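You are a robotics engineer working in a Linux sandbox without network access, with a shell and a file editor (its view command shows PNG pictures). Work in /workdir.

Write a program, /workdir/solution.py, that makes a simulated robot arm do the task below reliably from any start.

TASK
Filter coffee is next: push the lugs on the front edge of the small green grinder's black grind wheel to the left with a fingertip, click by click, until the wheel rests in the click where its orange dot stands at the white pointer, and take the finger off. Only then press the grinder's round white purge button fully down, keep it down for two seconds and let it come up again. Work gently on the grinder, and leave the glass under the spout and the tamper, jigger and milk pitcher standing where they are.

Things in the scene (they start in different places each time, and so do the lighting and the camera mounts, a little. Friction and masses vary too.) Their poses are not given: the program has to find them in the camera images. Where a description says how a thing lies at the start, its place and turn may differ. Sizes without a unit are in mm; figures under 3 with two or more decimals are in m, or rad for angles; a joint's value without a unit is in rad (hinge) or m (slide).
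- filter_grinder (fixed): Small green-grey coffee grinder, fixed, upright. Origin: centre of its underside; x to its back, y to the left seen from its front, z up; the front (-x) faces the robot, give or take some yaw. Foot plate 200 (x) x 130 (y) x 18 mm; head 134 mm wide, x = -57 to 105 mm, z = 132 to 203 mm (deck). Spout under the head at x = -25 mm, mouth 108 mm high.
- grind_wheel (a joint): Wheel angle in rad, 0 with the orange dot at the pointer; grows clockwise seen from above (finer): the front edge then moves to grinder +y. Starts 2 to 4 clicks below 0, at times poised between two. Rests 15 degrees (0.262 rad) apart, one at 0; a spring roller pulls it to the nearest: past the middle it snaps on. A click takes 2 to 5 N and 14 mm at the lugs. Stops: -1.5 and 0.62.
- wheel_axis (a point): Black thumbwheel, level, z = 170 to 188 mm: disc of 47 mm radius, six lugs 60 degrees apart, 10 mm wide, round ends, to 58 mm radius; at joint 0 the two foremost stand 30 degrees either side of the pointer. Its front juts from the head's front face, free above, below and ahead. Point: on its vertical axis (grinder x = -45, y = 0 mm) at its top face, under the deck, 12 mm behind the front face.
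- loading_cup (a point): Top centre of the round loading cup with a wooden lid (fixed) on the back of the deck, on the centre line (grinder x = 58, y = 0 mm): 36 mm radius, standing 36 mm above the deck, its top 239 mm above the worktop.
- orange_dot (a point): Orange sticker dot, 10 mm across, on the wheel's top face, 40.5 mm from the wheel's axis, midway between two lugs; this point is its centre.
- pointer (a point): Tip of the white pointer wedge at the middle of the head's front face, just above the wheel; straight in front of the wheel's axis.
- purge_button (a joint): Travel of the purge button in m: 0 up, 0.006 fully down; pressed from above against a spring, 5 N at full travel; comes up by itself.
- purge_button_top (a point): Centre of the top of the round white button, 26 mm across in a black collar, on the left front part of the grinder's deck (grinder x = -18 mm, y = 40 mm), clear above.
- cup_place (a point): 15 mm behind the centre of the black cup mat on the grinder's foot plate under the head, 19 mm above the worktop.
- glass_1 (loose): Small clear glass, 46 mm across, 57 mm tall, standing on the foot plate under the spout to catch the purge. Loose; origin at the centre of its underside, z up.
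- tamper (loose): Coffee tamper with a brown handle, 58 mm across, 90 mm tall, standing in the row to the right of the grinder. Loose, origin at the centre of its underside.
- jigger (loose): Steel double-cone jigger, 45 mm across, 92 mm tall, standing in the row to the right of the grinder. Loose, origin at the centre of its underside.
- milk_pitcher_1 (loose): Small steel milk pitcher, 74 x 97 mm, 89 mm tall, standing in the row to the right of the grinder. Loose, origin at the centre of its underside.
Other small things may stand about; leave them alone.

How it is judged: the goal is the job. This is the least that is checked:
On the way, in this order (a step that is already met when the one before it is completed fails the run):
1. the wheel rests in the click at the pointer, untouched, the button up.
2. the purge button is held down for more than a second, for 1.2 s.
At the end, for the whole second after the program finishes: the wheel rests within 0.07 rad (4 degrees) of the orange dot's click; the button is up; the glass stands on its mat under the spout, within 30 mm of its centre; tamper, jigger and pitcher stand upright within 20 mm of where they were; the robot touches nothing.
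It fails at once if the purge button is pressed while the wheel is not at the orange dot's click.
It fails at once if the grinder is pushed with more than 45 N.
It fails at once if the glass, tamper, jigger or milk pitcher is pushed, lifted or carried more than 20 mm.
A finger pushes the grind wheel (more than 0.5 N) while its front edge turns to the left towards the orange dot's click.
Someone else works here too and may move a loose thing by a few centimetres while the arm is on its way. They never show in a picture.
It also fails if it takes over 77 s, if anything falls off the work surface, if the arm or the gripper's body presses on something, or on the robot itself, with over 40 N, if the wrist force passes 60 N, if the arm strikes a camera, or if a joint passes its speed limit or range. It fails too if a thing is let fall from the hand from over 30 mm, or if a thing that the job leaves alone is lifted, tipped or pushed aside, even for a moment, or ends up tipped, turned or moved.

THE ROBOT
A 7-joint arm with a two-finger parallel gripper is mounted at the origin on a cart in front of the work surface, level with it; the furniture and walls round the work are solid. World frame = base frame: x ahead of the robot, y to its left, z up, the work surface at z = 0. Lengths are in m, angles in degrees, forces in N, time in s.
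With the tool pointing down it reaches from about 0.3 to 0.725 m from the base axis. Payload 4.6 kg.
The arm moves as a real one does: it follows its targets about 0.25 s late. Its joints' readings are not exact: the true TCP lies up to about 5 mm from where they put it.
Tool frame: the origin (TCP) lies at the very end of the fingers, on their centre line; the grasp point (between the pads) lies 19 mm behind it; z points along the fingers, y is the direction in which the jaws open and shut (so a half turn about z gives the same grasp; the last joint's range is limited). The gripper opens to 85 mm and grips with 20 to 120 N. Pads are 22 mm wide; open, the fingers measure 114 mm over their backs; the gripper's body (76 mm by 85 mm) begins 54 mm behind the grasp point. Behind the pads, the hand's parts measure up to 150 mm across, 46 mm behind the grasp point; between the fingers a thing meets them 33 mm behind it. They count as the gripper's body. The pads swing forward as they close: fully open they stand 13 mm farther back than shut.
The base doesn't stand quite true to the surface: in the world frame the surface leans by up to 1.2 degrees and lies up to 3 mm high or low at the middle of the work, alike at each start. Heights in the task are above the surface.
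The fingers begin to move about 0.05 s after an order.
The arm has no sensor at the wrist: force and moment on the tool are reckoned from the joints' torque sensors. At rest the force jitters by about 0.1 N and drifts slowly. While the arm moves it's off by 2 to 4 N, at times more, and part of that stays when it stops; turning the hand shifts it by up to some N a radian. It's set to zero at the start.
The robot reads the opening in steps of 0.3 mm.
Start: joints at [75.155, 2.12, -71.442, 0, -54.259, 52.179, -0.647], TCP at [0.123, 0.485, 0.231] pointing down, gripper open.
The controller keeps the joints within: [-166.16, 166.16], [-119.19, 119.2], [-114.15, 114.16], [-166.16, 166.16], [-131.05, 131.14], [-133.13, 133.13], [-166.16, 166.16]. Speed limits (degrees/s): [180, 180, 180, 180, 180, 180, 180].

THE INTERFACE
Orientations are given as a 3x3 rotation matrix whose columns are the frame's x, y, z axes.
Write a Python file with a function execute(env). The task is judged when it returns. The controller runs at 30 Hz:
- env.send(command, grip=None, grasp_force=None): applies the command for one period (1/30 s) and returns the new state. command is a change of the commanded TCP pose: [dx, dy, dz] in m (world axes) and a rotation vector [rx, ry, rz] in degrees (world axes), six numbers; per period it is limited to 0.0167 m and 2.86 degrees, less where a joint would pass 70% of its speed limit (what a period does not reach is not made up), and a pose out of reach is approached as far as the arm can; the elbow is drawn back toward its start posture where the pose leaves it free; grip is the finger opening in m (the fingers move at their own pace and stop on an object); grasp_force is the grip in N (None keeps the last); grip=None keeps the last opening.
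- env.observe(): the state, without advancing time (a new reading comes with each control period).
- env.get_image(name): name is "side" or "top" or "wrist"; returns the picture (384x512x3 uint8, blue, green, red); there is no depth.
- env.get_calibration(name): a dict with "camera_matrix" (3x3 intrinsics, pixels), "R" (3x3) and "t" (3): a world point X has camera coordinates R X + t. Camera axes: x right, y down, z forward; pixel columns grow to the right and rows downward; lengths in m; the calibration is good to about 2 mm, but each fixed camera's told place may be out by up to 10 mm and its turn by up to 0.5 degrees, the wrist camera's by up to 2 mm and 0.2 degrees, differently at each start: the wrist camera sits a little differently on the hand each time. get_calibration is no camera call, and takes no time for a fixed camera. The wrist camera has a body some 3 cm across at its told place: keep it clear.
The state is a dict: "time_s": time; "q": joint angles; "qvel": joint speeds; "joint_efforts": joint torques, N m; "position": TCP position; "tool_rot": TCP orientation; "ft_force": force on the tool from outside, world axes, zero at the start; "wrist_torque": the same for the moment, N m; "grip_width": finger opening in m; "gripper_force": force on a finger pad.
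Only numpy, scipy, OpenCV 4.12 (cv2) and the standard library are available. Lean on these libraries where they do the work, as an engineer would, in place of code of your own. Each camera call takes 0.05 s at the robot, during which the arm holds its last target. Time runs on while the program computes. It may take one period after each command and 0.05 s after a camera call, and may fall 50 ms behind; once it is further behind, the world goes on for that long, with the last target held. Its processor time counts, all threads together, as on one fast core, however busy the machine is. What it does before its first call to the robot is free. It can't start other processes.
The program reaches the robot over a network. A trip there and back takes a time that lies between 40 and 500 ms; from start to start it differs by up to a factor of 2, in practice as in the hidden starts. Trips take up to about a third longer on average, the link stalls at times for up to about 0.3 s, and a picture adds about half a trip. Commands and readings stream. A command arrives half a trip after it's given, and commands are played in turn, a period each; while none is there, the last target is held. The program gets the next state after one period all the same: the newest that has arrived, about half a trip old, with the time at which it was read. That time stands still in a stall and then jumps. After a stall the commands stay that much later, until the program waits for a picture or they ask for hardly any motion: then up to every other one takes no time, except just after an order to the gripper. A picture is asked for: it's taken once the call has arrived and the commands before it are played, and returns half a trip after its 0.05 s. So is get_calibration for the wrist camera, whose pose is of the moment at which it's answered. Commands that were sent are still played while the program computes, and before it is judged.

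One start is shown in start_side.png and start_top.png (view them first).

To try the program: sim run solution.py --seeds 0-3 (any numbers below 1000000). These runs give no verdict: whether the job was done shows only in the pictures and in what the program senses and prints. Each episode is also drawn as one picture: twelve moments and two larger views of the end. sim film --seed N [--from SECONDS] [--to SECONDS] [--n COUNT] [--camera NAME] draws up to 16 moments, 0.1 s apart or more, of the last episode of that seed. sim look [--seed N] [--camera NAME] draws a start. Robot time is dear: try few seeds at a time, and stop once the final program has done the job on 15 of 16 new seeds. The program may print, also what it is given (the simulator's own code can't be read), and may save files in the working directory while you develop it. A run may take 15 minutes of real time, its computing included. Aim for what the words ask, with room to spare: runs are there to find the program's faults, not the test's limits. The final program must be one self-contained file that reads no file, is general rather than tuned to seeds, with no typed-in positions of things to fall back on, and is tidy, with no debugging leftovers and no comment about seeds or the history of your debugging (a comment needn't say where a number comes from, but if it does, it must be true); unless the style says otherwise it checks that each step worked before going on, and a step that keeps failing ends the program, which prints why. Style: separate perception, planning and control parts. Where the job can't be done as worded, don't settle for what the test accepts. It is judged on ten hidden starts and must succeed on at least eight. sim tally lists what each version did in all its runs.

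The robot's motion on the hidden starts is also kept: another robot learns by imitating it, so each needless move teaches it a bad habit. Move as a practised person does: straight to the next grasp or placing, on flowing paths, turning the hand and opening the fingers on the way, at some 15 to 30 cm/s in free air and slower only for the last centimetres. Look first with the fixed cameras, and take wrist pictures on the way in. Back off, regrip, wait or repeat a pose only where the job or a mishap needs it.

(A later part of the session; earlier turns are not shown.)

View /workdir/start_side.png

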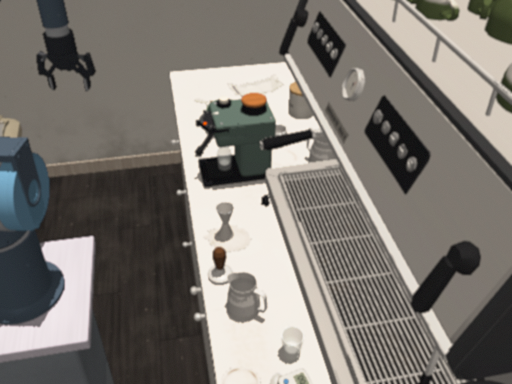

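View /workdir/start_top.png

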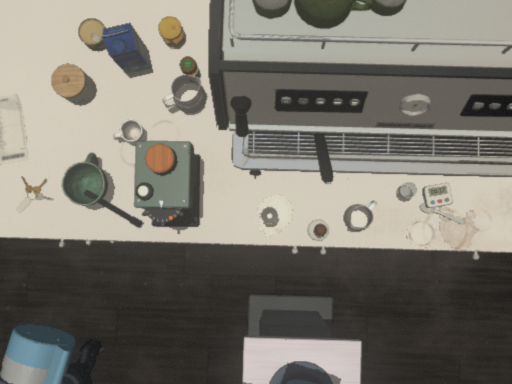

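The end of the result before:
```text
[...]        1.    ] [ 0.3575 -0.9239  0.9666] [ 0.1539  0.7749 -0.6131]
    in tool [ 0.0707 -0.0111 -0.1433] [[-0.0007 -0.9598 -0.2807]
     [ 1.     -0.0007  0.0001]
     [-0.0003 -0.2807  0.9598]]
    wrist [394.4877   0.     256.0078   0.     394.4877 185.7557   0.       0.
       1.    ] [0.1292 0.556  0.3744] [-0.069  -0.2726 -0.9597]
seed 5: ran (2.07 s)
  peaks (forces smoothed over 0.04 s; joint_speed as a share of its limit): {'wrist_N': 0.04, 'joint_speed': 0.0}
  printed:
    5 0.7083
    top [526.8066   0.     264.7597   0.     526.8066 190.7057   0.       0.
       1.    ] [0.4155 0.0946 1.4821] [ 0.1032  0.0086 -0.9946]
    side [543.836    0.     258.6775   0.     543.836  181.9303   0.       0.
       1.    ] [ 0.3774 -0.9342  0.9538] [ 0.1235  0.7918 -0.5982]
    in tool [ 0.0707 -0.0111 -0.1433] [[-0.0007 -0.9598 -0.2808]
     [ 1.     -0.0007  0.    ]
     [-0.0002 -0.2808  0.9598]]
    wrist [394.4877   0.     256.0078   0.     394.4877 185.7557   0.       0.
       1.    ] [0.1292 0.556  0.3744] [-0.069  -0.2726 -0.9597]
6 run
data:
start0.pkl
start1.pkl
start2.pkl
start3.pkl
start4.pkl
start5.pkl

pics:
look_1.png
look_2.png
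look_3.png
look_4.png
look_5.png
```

```bash
cd /workdir; cat > v.py <<'E'
import pickle,cv2,numpy as np
T=[];S=[]
for k in range(6):
    d=pickle.load(open(f'data/start{k}.pkl','rb'))
    T.append(cv2.resize(d['top'][110:270,70:250],None,fx=3.5,fy=3.5,interpolation=cv2.INTER_CUBIC))
    S.append(cv2.resize(d['side'][70:230,170:350],None,fx=3.5,fy=3.5,interpolation=cv2.INTER_CUBIC))
cv2.imwrite('pics/t.png',np.vstack([np.hstack(T[:3]),np.hstack(T[3:])]))
cv2.imwrite('pics/s.png',np.vstack([np.hstack(S[:3]),np.hstack(S[3:])]))
E
python3 v.py
```

View /workdir/pics/t.png

View /workdir/pics/s.png

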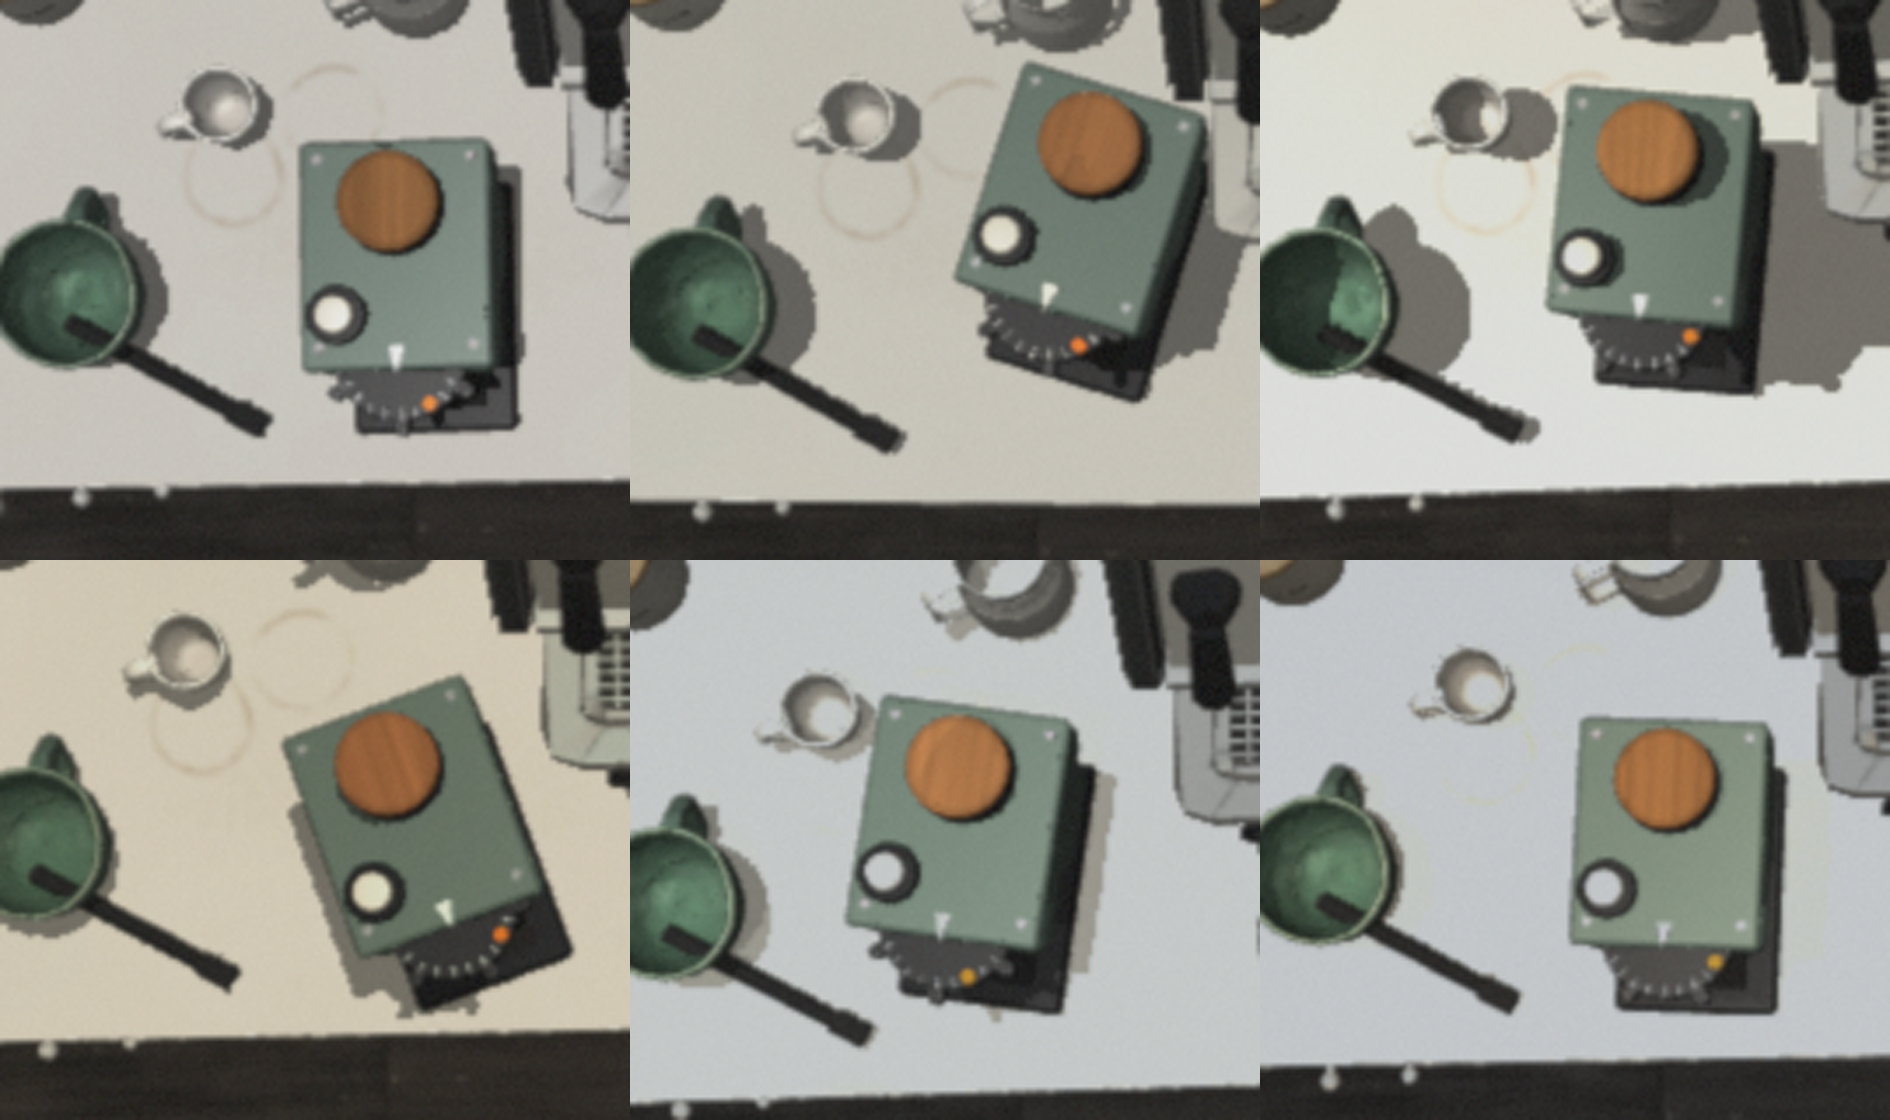

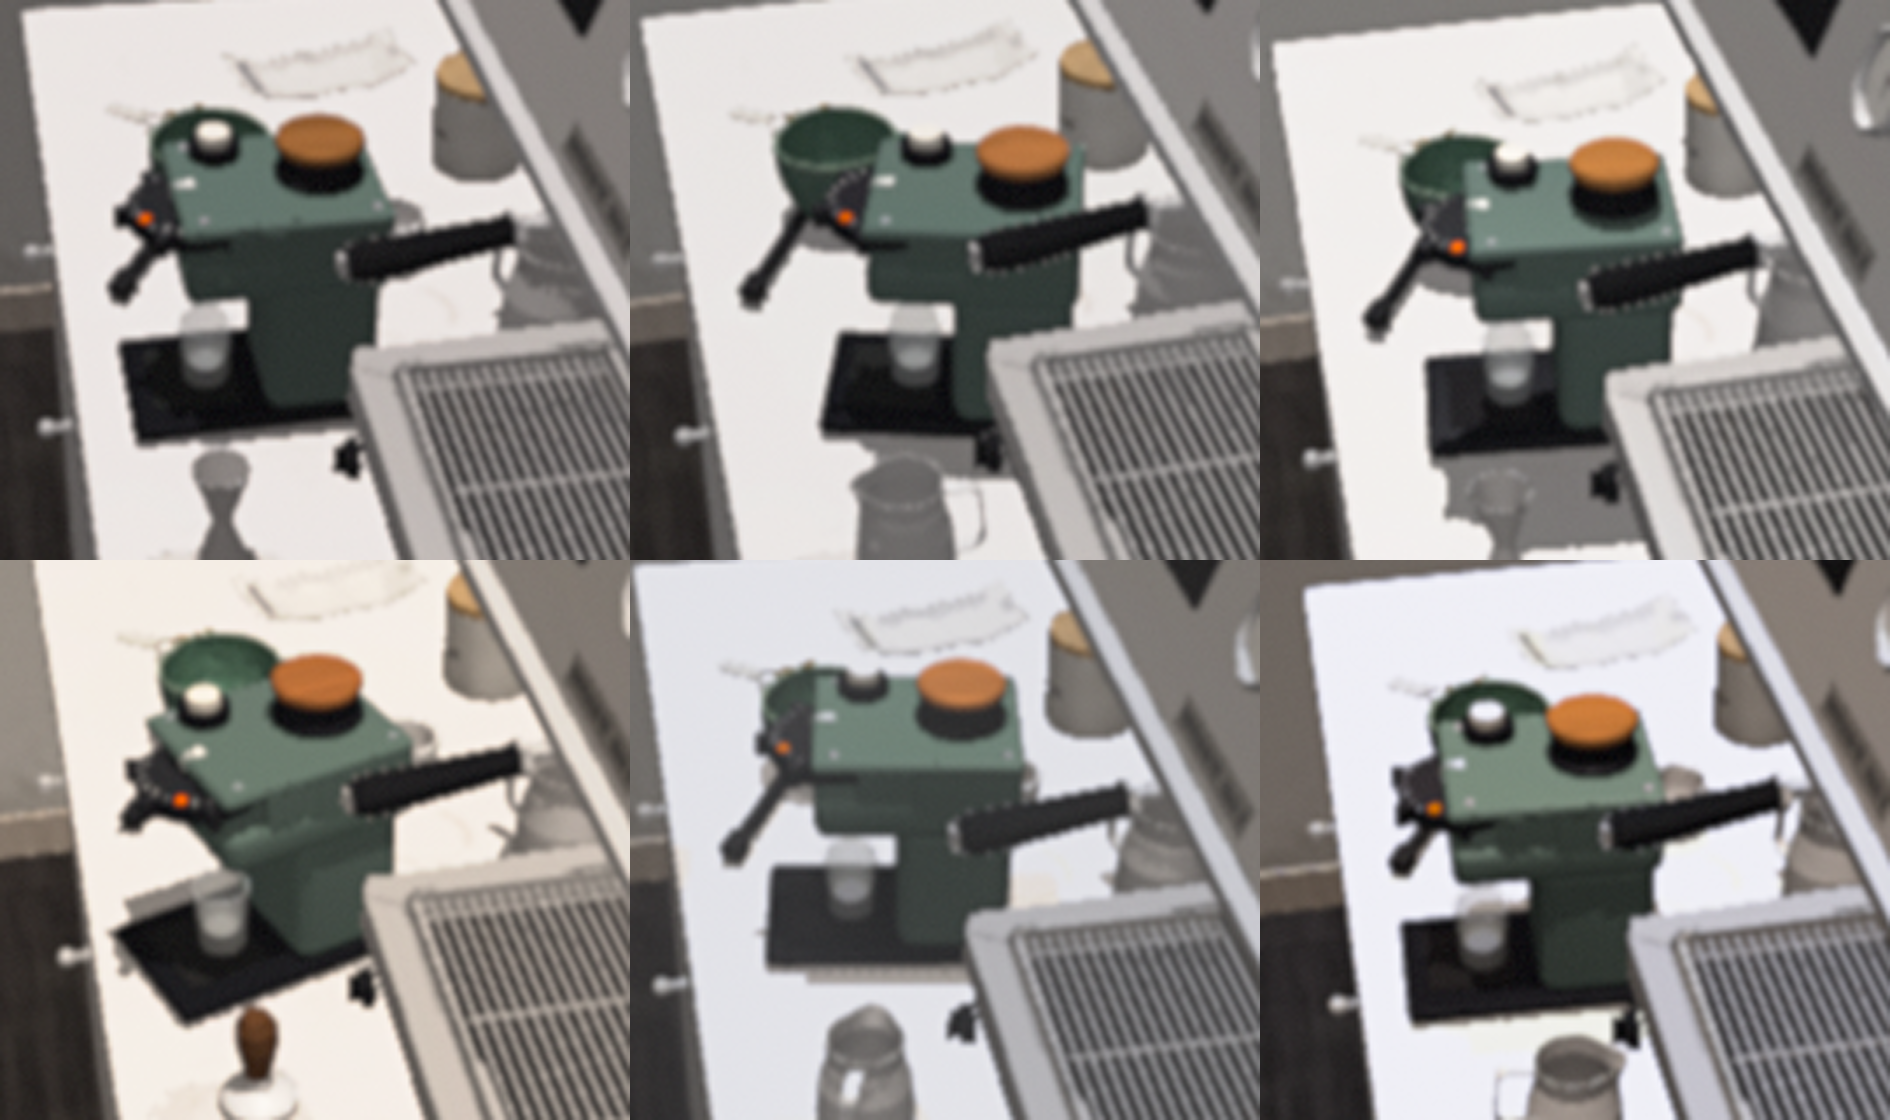

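```bash
cd /workdir; cat > v2.py <<'E'
import pickle,cv2,numpy as np
np.set_printoptions(precision=4,suppress=True)
for k in range(6):
    d=pickle.load(open(f'data/start{k}.pkl','rb'))
    im=d['top'];hsv=cv2.cvtColor(im,cv2.COLOR_BGR2HSV)
    c=d['top_cal'];K,R,t=[np.array(c[x]) for x in('camera_matrix','R','t')]
    m=cv2.inRange(hsv,(3,110,70),(26,255,255))
    n,l,st,ce=cv2.connectedComponentsWithStats(m)
    print(k)
    for i in range(1,n):
        if st[i,4]>8:
            r=R.T@np.linalg.solve(K,[*ce[i],1]);o=-R.T@t
            print('  ',st[i],np.median(hsv[l==i],0),o+r*(0.239-o[2])/r[2])
            if st[i,4]>500 and ce[i][0]>120: u,v=ce[i].astype(int);print('   deck',hsv[v+25,u+5],im[v+25,u+5])
E
python3 v2.py
```

```text
0
   [156  27  24  28 470] [ 21. 155. 158.] [0.9101 0.3368 0.239 ]
   [178  66  15  14  81] [ 19. 154.  89.] [0.8254 0.2928 0.239 ]
   [189  77   6   6  15] [ 20. 131. 120.] [0.8084 0.2772 0.239 ]
   [167 153  28  29 624] [ 14. 143. 137.] [0.5977 0.3046 0.239 ]
   deck [ 69  24 139] [130 139 126]
   [ 31 197  14   9  53] [ 20. 128. 136.] [0.5216 0.6455 0.239 ]
   [357 209   8   9  55] [ 13. 126.  88.] [ 0.482  -0.1199  0.239 ]
   [190 223   5   5  18] [ 12.  152.5 188. ] [0.4597 0.2767 0.239 ]
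1
   [161  30  24  28 482] [ 21. 156. 157.] [0.9156 0.3432 0.239 ]
   [183  69  15  15  81] [ 19. 154.  89.] [0.8318 0.3008 0.239 ]
   [194  81   5   6  12] [ 20.  129.5 117.5] [0.8139 0.2848 0.239 ]
   [187 137  29  29 654] [ 13. 145. 148.] [0.6533 0.271  0.239 ]
   deck [ 66  28 126] [115 126 112]
   [ 29 195  20  13  67] [ 20. 131. 140.] [0.5315 0.655  0.239 ]
   [196 206   5   6  21] [ 11. 174. 164.] [0.5169 0.2768 0.239 ]
   [321 220   8   8  57] [ 13. 129.  84.] [ 0.4813 -0.0168  0.239 ]
2
   [152  30  24  26 465] [ 21. 159. 166.] [0.9186 0.3469 0.239 ]
   [175  68  15  14  83] [ 19. 156.  93.] [0.8335 0.3028 0.239 ]
   [184  79   8   6  17] [ 20. 138. 122.] [0.8152 0.2879 0.239 ]
   [61 92  5  6 25] [ 17. 112. 145.] [0.7962 0.5952 0.239 ]
   [166 139  29  29 633] [ 14. 150. 164.] [0.6425 0.3097 0.239 ]
   deck [ 62  27 130] [117 130 116]
   [ 29 201  15   8  53] [ 20. 129. 141.] [0.5282 0.6581 0.239 ]
   [306 200   9  10  62] [ 13. 131.  89.] [0.5074 0.0032 0.239 ]
   [191 204   5   5  21] [ 13. 172. 171.] [0.5131 0.2814 0.239 ]
3
   [146  21  26  29 519] [ 21. 162. 164.] [0.9001 0.3542 0.239 ]
   deck [ 21  34 207] [179 199 207]
   [74 27  3  7 11] [ 21. 110. 163.] [0.9138 0.5518 0.239 ]
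   [74 33  5  8 11] [ 21. 110. 163.] [0.8974 0.5504 0.239 ]
   [67 38 11 11 28] [ 21. 110. 163.] [0.8826 0.5571 0.239 ]
   [74 49  6  3  9] [ 21. 111. 135.] [0.8649 0.5485 0.239 ]
   [170  60  15  15  85] [ 18. 160.  91.] [0.8176 0.3103 0.239 ]
   [178  72   9   6  19] [ 20. 132. 127.] [0.7987 0.2968 0.239 ]
   [43 83 17 11 79] [ 17. 113. 151.] [0.7762 0.6061 0.239 ]
   [166 154  30  29 685] [ 13. 156. 148.] [0.5794 0.3045 0.239 ]
   deck [ 54  34 114] [ 99 114 102]
   [ 16 189  23  14  75] [ 19. 135. 135.] [0.5177 0.6631 0.239 ]
   [262 201   9   8  61] [ 13. 137.  88.] [0.4903 0.1064 0.239 ]
   [211 214   5   6  24] [ 12.  181.  157.5] [0.465  0.2297 0.239 ]
4
   [147  38  24  28 459] [ 22. 154. 150.] [0.8995 0.3424 0.239 ]
   [170  77  15  14  72] [ 19.5 152.   83. ] [0.8169 0.2988 0.239 ]
   [179  88   8   7  16] [ 21. 131. 116.] [0.7982 0.2853 0.239 ]
   [149 155  30  29 671] [ 14. 147. 171.] [0.617 0.335 0.239]
   deck [ 64  30 143] [128 143 126]
   [ 20 213  14   7  47] [ 21. 128. 125.] [0.5184 0.6514 0.239 ]
   [304 221   9   9  69] [ 13. 133.  99.] [0.4745 0.0044 0.239 ]
   [164 227   5   5  20] [ 19.  158.  149.5] [0.4771 0.3308 0.239 ]
5
   [154  34  24  26 440] [ 22. 153. 148.] [0.9051 0.3411 0.239 ]
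   [177  72  14  14  66] [ 20. 153.  81.] [0.8208 0.2968 0.239 ]
   [188  83   5   6  12] [ 20.  133.5 117. ] [0.8041 0.2814 0.239 ]
   [171 158  29  29 636] [ 14. 155. 165.] [0.5934 0.2937 0.239 ]
   deck [ 53  30 146] [129 146 133]
   [364 196   8   9  58] [ 13. 138. 100.] [ 0.5162 -0.1364  0.239 ]
   [ 29 204   5   5  19] [ 20. 125. 117.] [0.5219 0.6627 0.239 ]
   [ 36 204   7   6  23] [ 20. 126. 126.] [0.5194 0.6419 0.239 ]
   [198 223   5   4  17] [ 20. 156. 158.] [0.4679 0.2608 0.239 ]
```

```bash
cd /workdir; cat > lib.py <<'E'
import numpy as np, cv2
from scipy.spatial.transform import Rotation as Rot
from scipy.interpolate import CubicSpline
DT=1/30
LID=np.array([.058,0,.239]);BUT=np.array([-.018,.04,.222]);AX=np.array([-.045,0,.188])
class Cam:
    def __init__(s,c):
        s.K,s.R,s.t=[np.array(c[x],float) for x in('camera_matrix','R','t')];s.o=-s.R.T@s.t
    def proj(s,X):
        p=(np.asarray(X)@s.R.T+s.t)@s.K.T;return p[...,:2]/p[...,2:]
    def hit(s,uv,z):
        r=s.R.T@np.linalg.solve(s.K,[*uv,1]);return s.o+r*(z-s.o[2])/r[2]
def Rz(a): return Rot.from_euler('z',a).as_matrix()
def top(im,cam):
    hsv=cv2.cvtColor(im,cv2.COLOR_BGR2HSV)
    m=cv2.inRange(hsv,(3,110,70),(26,255,255))
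    n,l,st,ce=cv2.connectedComponentsWithStats(m)
    i=max(range(1,n),key=lambda i:st[i,4]*(np.median(hsv[l==i][:,0])<18))
    lid=cam.hit(ce[i],.239)
    g=cv2.GaussianBlur(im.min(2).astype(np.float32),(0,0),1.5)
    a=np.linspace(0,6.28,12,endpoint=False);ring=np.c_[np.cos(a),np.sin(a),0*a]*.018
    def sc(y):
        P=(np.vstack([BUT,BUT+ring])-LID)@Rz(y).T+lid
        uv=cam.proj(P).astype(np.float32)
        v=cv2.remap(g,uv[None,:,0],uv[None,:,1],cv2.INTER_LINEAR)[0];return v[0]-v[1:].mean()
    yaw=max(np.radians(np.arange(-45,45,.5)),key=sc)
    org=lid-Rz(yaw)@LID; ax=org+Rz(yaw)@AX
    j=min(range(1,n),key=lambda i:abs(np.linalg.norm(cam.hit(ce[i],.188)-ax)-.0405))
    d=Rz(-yaw)@(cam.hit(ce[j],.188)-ax)
    return org,yaw,np.arctan2(d[1],-d[0])
def down(az,tilt=0): return Rz(az)@Rot.from_euler('y',-tilt).as_matrix()@np.diag([1.,-1,-1])
class Arm:
    def __init__(s,env):
        s.env=env;st=env.observe();s.p=np.array(st['position']);s.R=np.array(st['tool_rot']);s.log=[];s.pics=[]
    def step(s,p,R,grip=None):
        st=s.env.send(np.r_[p-s.p,Rot.from_matrix(R@s.R.T).as_rotvec(degrees=True)],grip=grip)
        s.p,s.R=p,R;s.log.append((p,R,st));return st
    def go(s,p,R,T,grip=None):
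        p0,R0=s.p,s.R;rv=Rot.from_matrix(R@R0.T).as_rotvec();n=int(T/DT)
        for k in range(1,n+1):
            u=k/n;u=u*u*(3-2*u)
            s.step(p0+(p-p0)*u,Rot.from_rotvec(rv*u).as_matrix()@R0,grip)
    def hold(s,T):
        for k in range(int(T/DT)): s.step(s.p,s.R)
    def pic(s,cal=True):
        a=s.env.observe();im=s.env.get_image('wrist');b=s.env.observe()
        c=s.env.get_calibration('wrist') if cal else None
        s.pics.append(dict(im=im,before=a,st=b,cal=c,after=s.env.observe(),k=len(s.log)))
E
cat > exp1.py <<'E'
import sys;sys.path.insert(0,'/workdir')
from lib import *
import pickle,os
def execute(env):
    im=env.get_image('top');c=env.get_calibration('top')
    org,yaw,th=top(im,Cam(c));print(org,np.degrees([yaw,th]))
    A=Arm(env);G=Rz(yaw)
    al=th+np.radians(30);ph=al-np.radians(20)
    p=org+G@(AX+.065*np.array([-np.cos(ph),np.sin(ph),0]));p[2]=.27
    A.go(p,down(yaw-al),2.0,0.0);A.pic(False);A.hold(.5);A.pic()
    p2=p.copy();p2[2]=.235
    A.go(p2,down(yaw-al),.6);A.hold(.5);A.pic()
    b=org+G@BUT;b[2]=.27
    A.go(b,down(yaw-.52),1.2);A.hold(.5);A.pic()
    b2=b.copy();b2[2]=.245
    A.go(b2,down(yaw-.52),.5);A.hold(.5);A.pic()
    k=len([f for f in os.listdir('/workdir/data') if f.startswith('e1_')])
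    pickle.dump(dict(top=im,cal=c,est=(org,yaw,th),log=A.log,pics=A.pics),open(f'/workdir/data/e1_{os.getpid()}_{int(org[0]*1e4)}.pkl','wb'))
E
python3 - <<'E'
from lib import *
import pickle
for k in range(6):
    d=pickle.load(open(f'data/start{k}.pkl','rb'));o,y,t=top(d['top'],Cam(d['top_cal']));print(o,np.degrees([y,t]))
E
sim run exp1.py --seeds 1-3; ls data pics
```

```text
[5.39685183e-01 3.04638163e-01 1.11022302e-16] [  0.         -30.60404311]
[ 5.98005655e-01  2.88483063e-01 -1.11022302e-16] [-17.5        -44.81334045]
[5.84952185e-01 3.16739442e-01 1.38777878e-16] [ -7.        -61.2253317]
[5.24585239e-01 2.85593422e-01 1.11022302e-16] [ 19.         -47.09032129]
[ 5.59932300e-01  3.45573417e-01 -1.11022302e-16] [-10.5        -29.92281841]
[5.35530008e-01 2.97775878e-01 1.11022302e-16] [ -4.         -62.22936968]
seed 1: ran (9.37 s)
  peaks (forces smoothed over 0.04 s; joint_speed as a share of its limit): {'wrist_N': 0.51, 'joint_speed': 0.35}
  printed:
    [5.24585239e-01 2.85593422e-01 1.11022302e-16] [ 19.         -47.09032129]
seed 2: ran (9.5 s)
  peaks (forces smoothed over 0.04 s; joint_speed as a share of its limit): {'wrist_N': 0.52, 'joint_speed': 0.42}
  printed:
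    [5.84952185e-01 3.16739442e-01 1.38777878e-16] [ -7.        -61.2253317]
seed 3: ran (9.23 s)
  peaks (forces smoothed over 0.04 s; joint_speed as a share of its limit): {'wrist_N': 0.45, 'joint_speed': 0.2}
  printed:
    [5.39685183e-01 3.04638163e-01 1.11022302e-16] [  0.         -30.60404311]
seed 1 drawn, picture: /workdir/pics/film_9_1.png
seed 2 drawn, picture: /workdir/pics/film_9_2.png
seed 3 drawn, picture: /workdir/pics/film_9_3.png
3 run
data:
e1_1092_5245.pkl
e1_1093_5849.pkl
e1_1096_5396.pkl
start0.pkl
start1.pkl
start2.pkl
start3.pkl
start4.pkl
start5.pkl

pics:
film_9_1.png
film_9_2.png
film_9_3.png
look_1.png
look_2.png
look_3.png
look_4.png
look_5.png
s.png
t.png
```

```bash
cd /workdir; cat > v3.py <<'E'
import pickle,cv2,numpy as np,glob
from lib import *
np.set_printoptions(precision=4,suppress=True,linewidth=170)
rows=[]
for f in sorted(glob.glob('data/e1_*')):
    d=pickle.load(open(f,'rb'));rows.append(np.hstack([p['im'] for p in d['pics'][1:]]))
    for p in d['pics']:
        c=d['log'][p['k']-1]
        print(p['before']['time_s'],p['st']['time_s'],p['after']['time_s'],(p['st']['position']-c[0])*1e3,Rot.from_matrix(p['st']['tool_rot']@c[1].T).as_rotvec(degrees=True),p['st']['ft_force'],p['st']['grip_width'],p['st']['q'].round())
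cv2.imwrite('pics/w.png',np.vstack(rows))
for p,R,s in d['log'][::3]: print(round(s['time_s'],3),p,(s['position']-p)*1e3,s['ft_force'].round(2))
E
python3 v3.py
```

View /workdir/pics/w.png

View /workdir/pics/film_9_2.png

```text
2.1583 2.4 2.4 [-7.0081  5.8805 -0.876 ] [ 0.0108 -0.0143  0.8274] [-3.0796  1.6717 -0.8749] 0.0 [ 26.   1. -67.   0. -55.  56. -11.]
2.9 3.125 3.2333 [-0.024   0.1645  0.0694] [ 0.0095 -0.0122  0.0077] [-4.6277  2.126  -1.1362] 0.0 [ 25.   2. -67.   0. -55.  56. -11.]
4.3333 4.5583 4.6667 [0.0779 0.116  0.2321] [ 0.0129 -0.0189 -0.0028] [-3.5025  0.9346  0.0655] 0.0 [ 25.   1. -72.   0. -55.  52. -11.]
6.3667 6.575 6.6917 [ 0.0436 -0.1378  0.0399] [-0.0031 -0.0217  0.0497] [-7.4359  0.7472 -0.8885] 0.0 [ 32.  19. -50.  -0. -45.  65.  43.]
7.6917 7.9167 8.025 [0.0738 0.121  0.2182] [-0.0022 -0.0211  0.0005] [-6.6482  1.1477  2.0293] 0.0 [ 32.  18. -54.  -0. -46.  62.  43.]
2.1583 2.4083 2.4083 [-8.4724  5.0036 -0.8533] [ 0.011  -0.0153  1.1766] [-1.5093 -1.0589  0.6559] 0.0 [ 30.  14. -56.   0. -48.  62.   4.]
2.9 3.15 3.275 [-0.0005  0.1525  0.0733] [ 0.0044 -0.0156  0.0071] [-1.7773 -0.7684 -0.7007] 0.0 [ 29.  15. -55.  -0. -48.  63.   4.]
4.375 4.6083 4.7333 [0.1047 0.1046 0.2307] [ 0.0056 -0.0224 -0.0012] [ 0.3963 -1.4327  3.2893] 0.0 [ 29.  14. -60.  -0. -48.  58.   4.]
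6.4333 6.6667 6.7917 [-0.0035 -0.1495  0.0732] [-0.0125 -0.0117  0.0571] [-2.9426 -2.7819 -1.1482] 0.0 [ 32.  38. -29.  -0. -33.  79.  68.]
7.7833 8.025 8.1417 [0.0417 0.0636 0.1828] [-0.0144 -0.0081 -0.0027] [-3.1572 -0.9513  0.8335] 0.0 [ 32.  37. -34.  -0. -33.  76.  68.]
2.15 2.3667 2.3667 [-7.1035  4.7734 -0.9166] [-0.0001 -0.0153  1.7224] [-1.4351 -1.7091 -2.1411] 0.0 [ 33.   5. -64.  -0. -53.  58.  31.]
2.8667 3.0583 3.1583 [-0.031   0.1662  0.059 ] [-0.0009 -0.0128  0.012 ] [-1.6084 -1.9099 -2.3479] 0.0 [ 32.   6. -63.  -0. -53.  58.  32.]
4.2583 4.475 4.575 [0.048  0.0437 0.2131] [-0.0078 -0.0155 -0.0027] [-0.9351 -1.5642  0.2855] 0.0 [ 32.   5. -68.  -0. -53.  54.  32.]
6.2667 6.475 6.5833 [-0.0496 -0.0152  0.0593] [-0.0083 -0.0132  0.0299] [-1.0555 -2.6138 -1.526 ] 0.0 [ 33.  27. -42.  -0. -41.  70.  63.]
7.5833 7.7917 7.8917 [0.0819 0.1204 0.2402] [-0.0053 -0.0173 -0.0014] [-0.5101 -3.1261 -0.1733] 0.0 [ 33.  26. -46.  -0. -41.  67.  63.]
0.183 [0.1228 0.4845 0.2313] [-0.2381  0.1721 -0.0343] [-0.14 -0.11 -0.06]
0.283 [0.1266 0.4821 0.2317] [-3.9373  2.648  -0.458 ] [-0.22  0.02  0.07]
0.383 [0.1343 0.477  0.2327] [-11.6777   7.7184  -1.3743] [-0.27  0.14 -0.05]
0.483 [0.1456 0.4696 0.2341] [-21.9438  14.9166  -2.1546] [-0.84  0.1  -0.1 ]
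0.583 [0.1601 0.4602 0.2359] [-32.667   22.3351  -3.1892] [-1.54 -0.14  0.09]
0.692 [0.1772 0.4491 0.238 ] [-42.6288  28.4422  -4.771 ] [-1.69 -0.79 -1.16]
0.783 [0.1965 0.4365 0.2404] [-52.848   35.0877  -6.2219] [-1.67  0.23 -2.28]
0.883 [0.2174 0.4228 0.243 ] [-60.8955  40.4358  -7.3283] [-1.63 -0.74 -2.45]
0.992 [0.2397 0.4083 0.2458] [-66.0171  44.0158  -7.9756] [-0.74  0.28 -2.49]
1.083 [0.2627 0.3933 0.2487] [-72.4092  48.4059  -8.7702] [-2.23 -0.29 -2.08]
1.183 [0.286  0.3781 0.2516] [-75.6455  51.1444  -9.1996] [-1.92 -0.76 -2.19]
1.283 [0.3092 0.363  0.2545] [-77.4008  52.6134  -9.7112] [-1.42 -0.05 -1.71]
1.383 [0.3317 0.3483 0.2573] [-77.8713  52.5371 -10.3431] [-0.41 -0.86 -1.19]
1.483 [0.3531 0.3344 0.2599] [-76.6891  51.5432  -9.8477] [-0.72 -0.95 -2.49]
1.583 [0.373  0.3214 0.2624] [-74.0935  49.3076  -9.4859] [-2.22 -0.1  -0.96]
1.683 [0.3909 0.3097 0.2647] [-69.5409  46.4157  -8.8849] [-2.05 -0.25 -2.08]
1.783 [0.4063 0.2997 0.2666] [-63.4628  42.3577  -8.0864] [-1.02 -1.55 -1.63]
1.883 [0.4187 0.2916 0.2681] [-55.749   37.1748  -7.106 ] [-0.61 -1.49 -2.77]
1.983 [0.4277 0.2858 0.2692] [-46.414   30.8995  -5.9301] [ 0.2  -1.91 -2.39]
2.083 [0.4328 0.2824 0.2699] [-35.4593  23.5004  -4.5546] [-0.32 -1.17 -2.78]
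2.392 [0.4338 0.2818 0.27  ] [-5.9017  3.9776 -0.7583] [-1.81 -2.11 -1.59]
2.492 [0.4338 0.2818 0.27  ] [-2.7685  1.8901 -0.3499] [-1.37 -2.03 -2.71]
2.6 [0.4338 0.2818 0.27  ] [-1.2215  0.9019 -0.1003] [-1.33 -1.62 -2.3 ]
2.692 [0.4338 0.2818 0.27  ] [-0.6333  0.5657 -0.0016] [-1.87 -1.81 -2.46]
2.792 [0.4338 0.2818 0.27  ] [-0.322   0.3461  0.034 ] [-1.7  -1.95 -2.39]
3.2 [0.4338 0.2818 0.2697] [0.0069 0.1345 0.3715] [-1.51 -1.96 -2.3 ]
3.292 [0.4338 0.2818 0.2656] [0.0164 0.1245 4.4801] [-1.59 -2.08 -2.28]
3.392 [0.4338 0.2818 0.2582] [ 0.041   0.1187 11.8172] [-1.63 -2.06 -2.3 ]
3.5 [0.4338 0.2818 0.2496] [ 0.0074  0.0552 19.5683] [-0.93 -2.46 -1.51]
3.6 [0.4338 0.2818 0.2416] [ 0.2299  0.1673 23.6748] [-0.59 -2.25 -0.64]
3.692 [0.4338 0.2818 0.2362] [ 0.2776  0.1976 23.565 ] [-1.33 -3.01 -1.03]
3.792 [0.4338 0.2818 0.235 ] [ 0.2613  0.1773 17.5333] [-0.64 -2.18 -0.56]
3.892 [0.4338 0.2818 0.235 ] [ 0.1406  0.1197 10.433 ] [-0.69 -1.64 -0.45]
3.992 [0.4338 0.2818 0.235 ] [0.0339 0.0299 5.1983] [-0.12 -1.26 -0.77]
4.092 [0.4338 0.2818 0.235 ] [-0.0087  0.0135  2.4366] [-0.81 -1.38  0.  ]
4.192 [0.4338 0.2818 0.235 ] [0.0337 0.0214 1.1874] [-0.53 -1.43  0.  ]
4.6 [0.434  0.2819 0.2351] [-0.1476 -0.0975  0.0493] [-0.93 -1.75  0.38]
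4.7 [0.4369 0.2839 0.2362] [-2.9549 -2.0911 -1.0956] [-1.02 -1.54  0.42]
4.8 [0.4425 0.288  0.2385] [-8.6204 -6.1544 -3.3606] [-1.06 -1.55  0.32]
4.9 [0.4504 0.2936 0.2416] [-15.6088 -11.2325  -6.4413] [-1.72 -1.75 -0.28]
5.008 [0.4599 0.3004 0.2454] [-22.3304 -16.2716  -8.9958] [-2.26 -2.62 -2.05]
5.1 [0.4705 0.308  0.2496] [-28.3375 -20.8387 -11.3594] [-0.84 -3.26 -2.03]
5.2 [0.4814 0.3158 0.254 ] [-32.462  -23.8915 -12.986 ] [-1.34 -2.5  -2.92]
5.3 [0.4922 0.3235 0.2582] [-34.7065 -25.5631 -13.8257] [-1.21 -2.36 -2.45]
5.4 [0.5021 0.3306 0.2622] [-34.9176 -25.733  -13.875 ] [-1.23 -3.62 -2.08]
5.5 [0.5106 0.3367 0.2656] [-33.0635 -24.4267 -13.1285] [-0.85 -3.92 -2.41]
5.6 [0.5171 0.3413 0.2682] [-29.1045 -21.6149 -11.5767] [-0.33 -3.3  -2.44]
5.7 [0.5209 0.3441 0.2697] [-23.0656 -17.3091  -9.2601] [-0.33 -3.12 -1.55]
5.8 [0.5217 0.3446 0.27  ] [-15.1319 -11.6532  -6.1979] [ 0.07 -3.86 -1.53]
5.9 [0.5217 0.3446 0.27  ] [-8.2198 -6.6946 -3.5628] [-0.86 -3.3  -2.62]
6.008 [0.5217 0.3446 0.27  ] [-3.4789 -3.2325 -1.7434] [-1.09 -2.84 -2.27]
6.1 [0.5217 0.3446 0.27  ] [-1.6309 -1.6916 -0.8935] [-1.   -2.44 -2.29]
6.208 [0.5217 0.3446 0.27  ] [-0.6613 -0.7293 -0.3106] [-1.09 -2.59 -1.8 ]
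6.617 [0.5217 0.3446 0.2697] [-0.0027  0.0636  0.3741] [-0.95 -2.45 -1.26]
6.717 [0.5217 0.3446 0.2656] [0.0237 0.081  4.4615] [-1.03 -2.41 -1.3 ]
6.817 [0.5217 0.3446 0.2587] [ 0.0577  0.0975 11.3395] [-1.06 -2.48 -1.22]
6.908 [0.5217 0.3446 0.2515] [-0.0145  0.0445 17.7836] [-0.9  -2.18 -0.52]
7.017 [0.5217 0.3446 0.2462] [ 0.5008  0.3823 19.2426] [-0.85 -2.49  0.71]
7.125 [0.5217 0.3446 0.245 ] [ 0.4252  0.3323 14.6496] [-0.45 -3.34  0.4 ]
7.217 [0.5217 0.3446 0.245 ] [0.2085 0.2169 9.2708] [ 0.39 -2.62  0.09]
7.317 [0.5217 0.3446 0.245 ] [0.0901 0.1167 4.6617] [-0.49 -2.95 -0.31]
7.417 [0.5217 0.3446 0.245 ] [0.0524 0.1059 2.1983] [-0.7  -3.   -0.13]
7.517 [0.5217 0.3446 0.245 ] [0.11   0.1394 1.1066] [-0.75 -3.18 -0.44]
```

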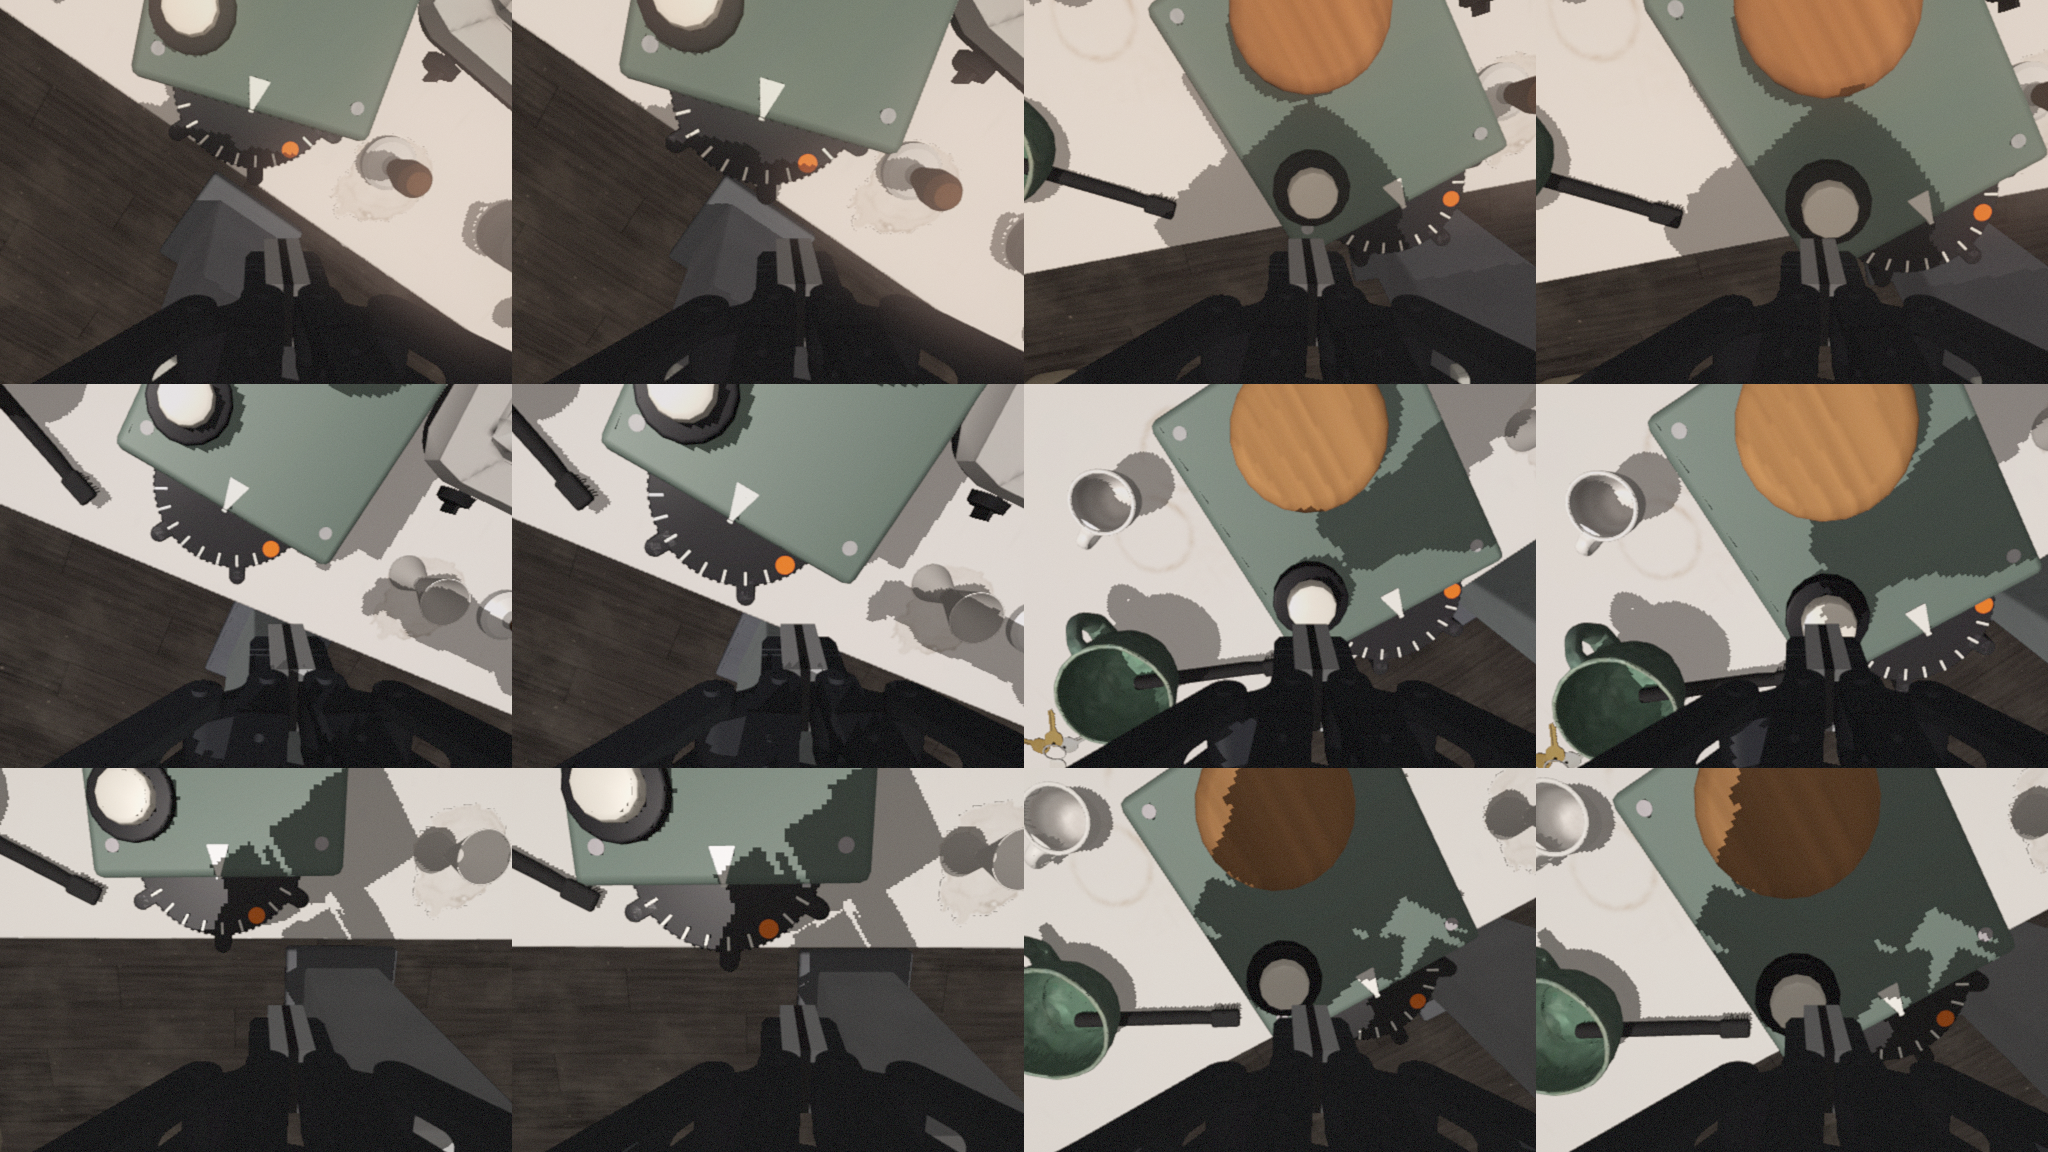

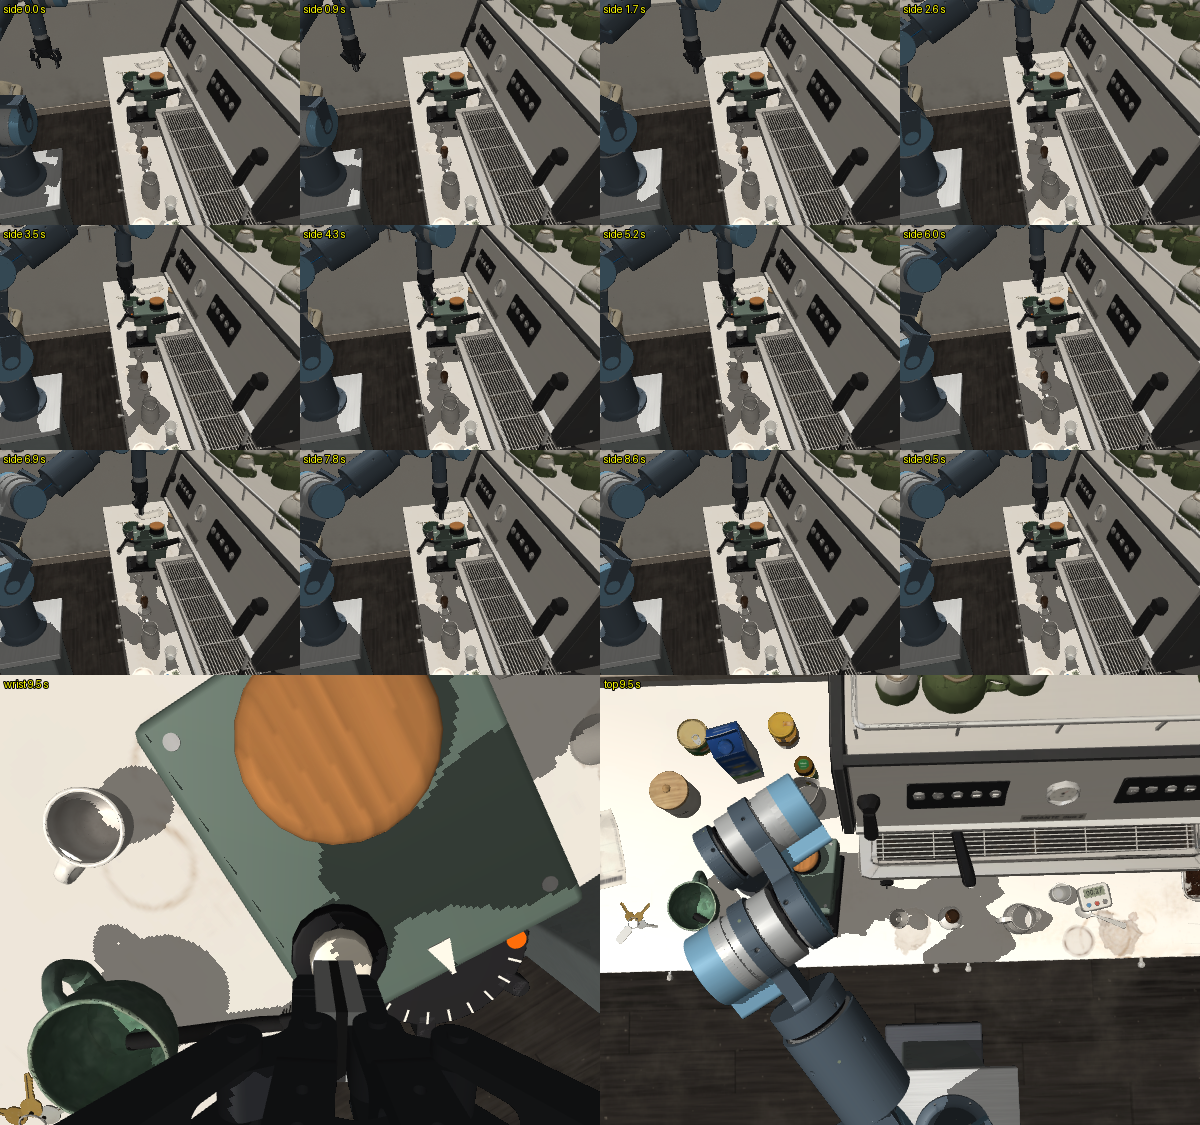

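```bash
cd /workdir; cat > v4.py <<'E'
import pickle,cv2,numpy as np,glob
from lib import *
np.set_printoptions(precision=4,suppress=True,linewidth=170)
rows=[];r2=[]
for f in sorted(glob.glob('data/e1_*')):
    d=pickle.load(open(f,'rb'));p=d['pics'][2];im=(255*(p['im']/255.)**.55).astype(np.uint8)
    c=Cam(p['cal']);s=p['st']
    big=cv2.resize(im[215:335,225:350],None,fx=5,fy=5,interpolation=cv2.INTER_CUBIC)
    for P in [(.011,0,0),(.011,.0075,0),(.011,-.0075,0),(.011,0,-.0375),(.011,.0145,-.0375),(.011,-.0145,-.0375)]:
        uv=(c.proj(s['position']+s['tool_rot']@P)-[225,215]+.5)*5;cv2.circle(big,tuple(uv.astype(int)),3,(0,0,255),-1)
    rows.append(big)
    r2.append(cv2.resize(im[0:240,80:400],(625,469),interpolation=cv2.INTER_CUBIC))
cv2.imwrite('pics/w.png',np.vstack([np.hstack(rows),np.hstack(r2)]))
E
python3 v4.py
```

View /workdir/pics/w.png

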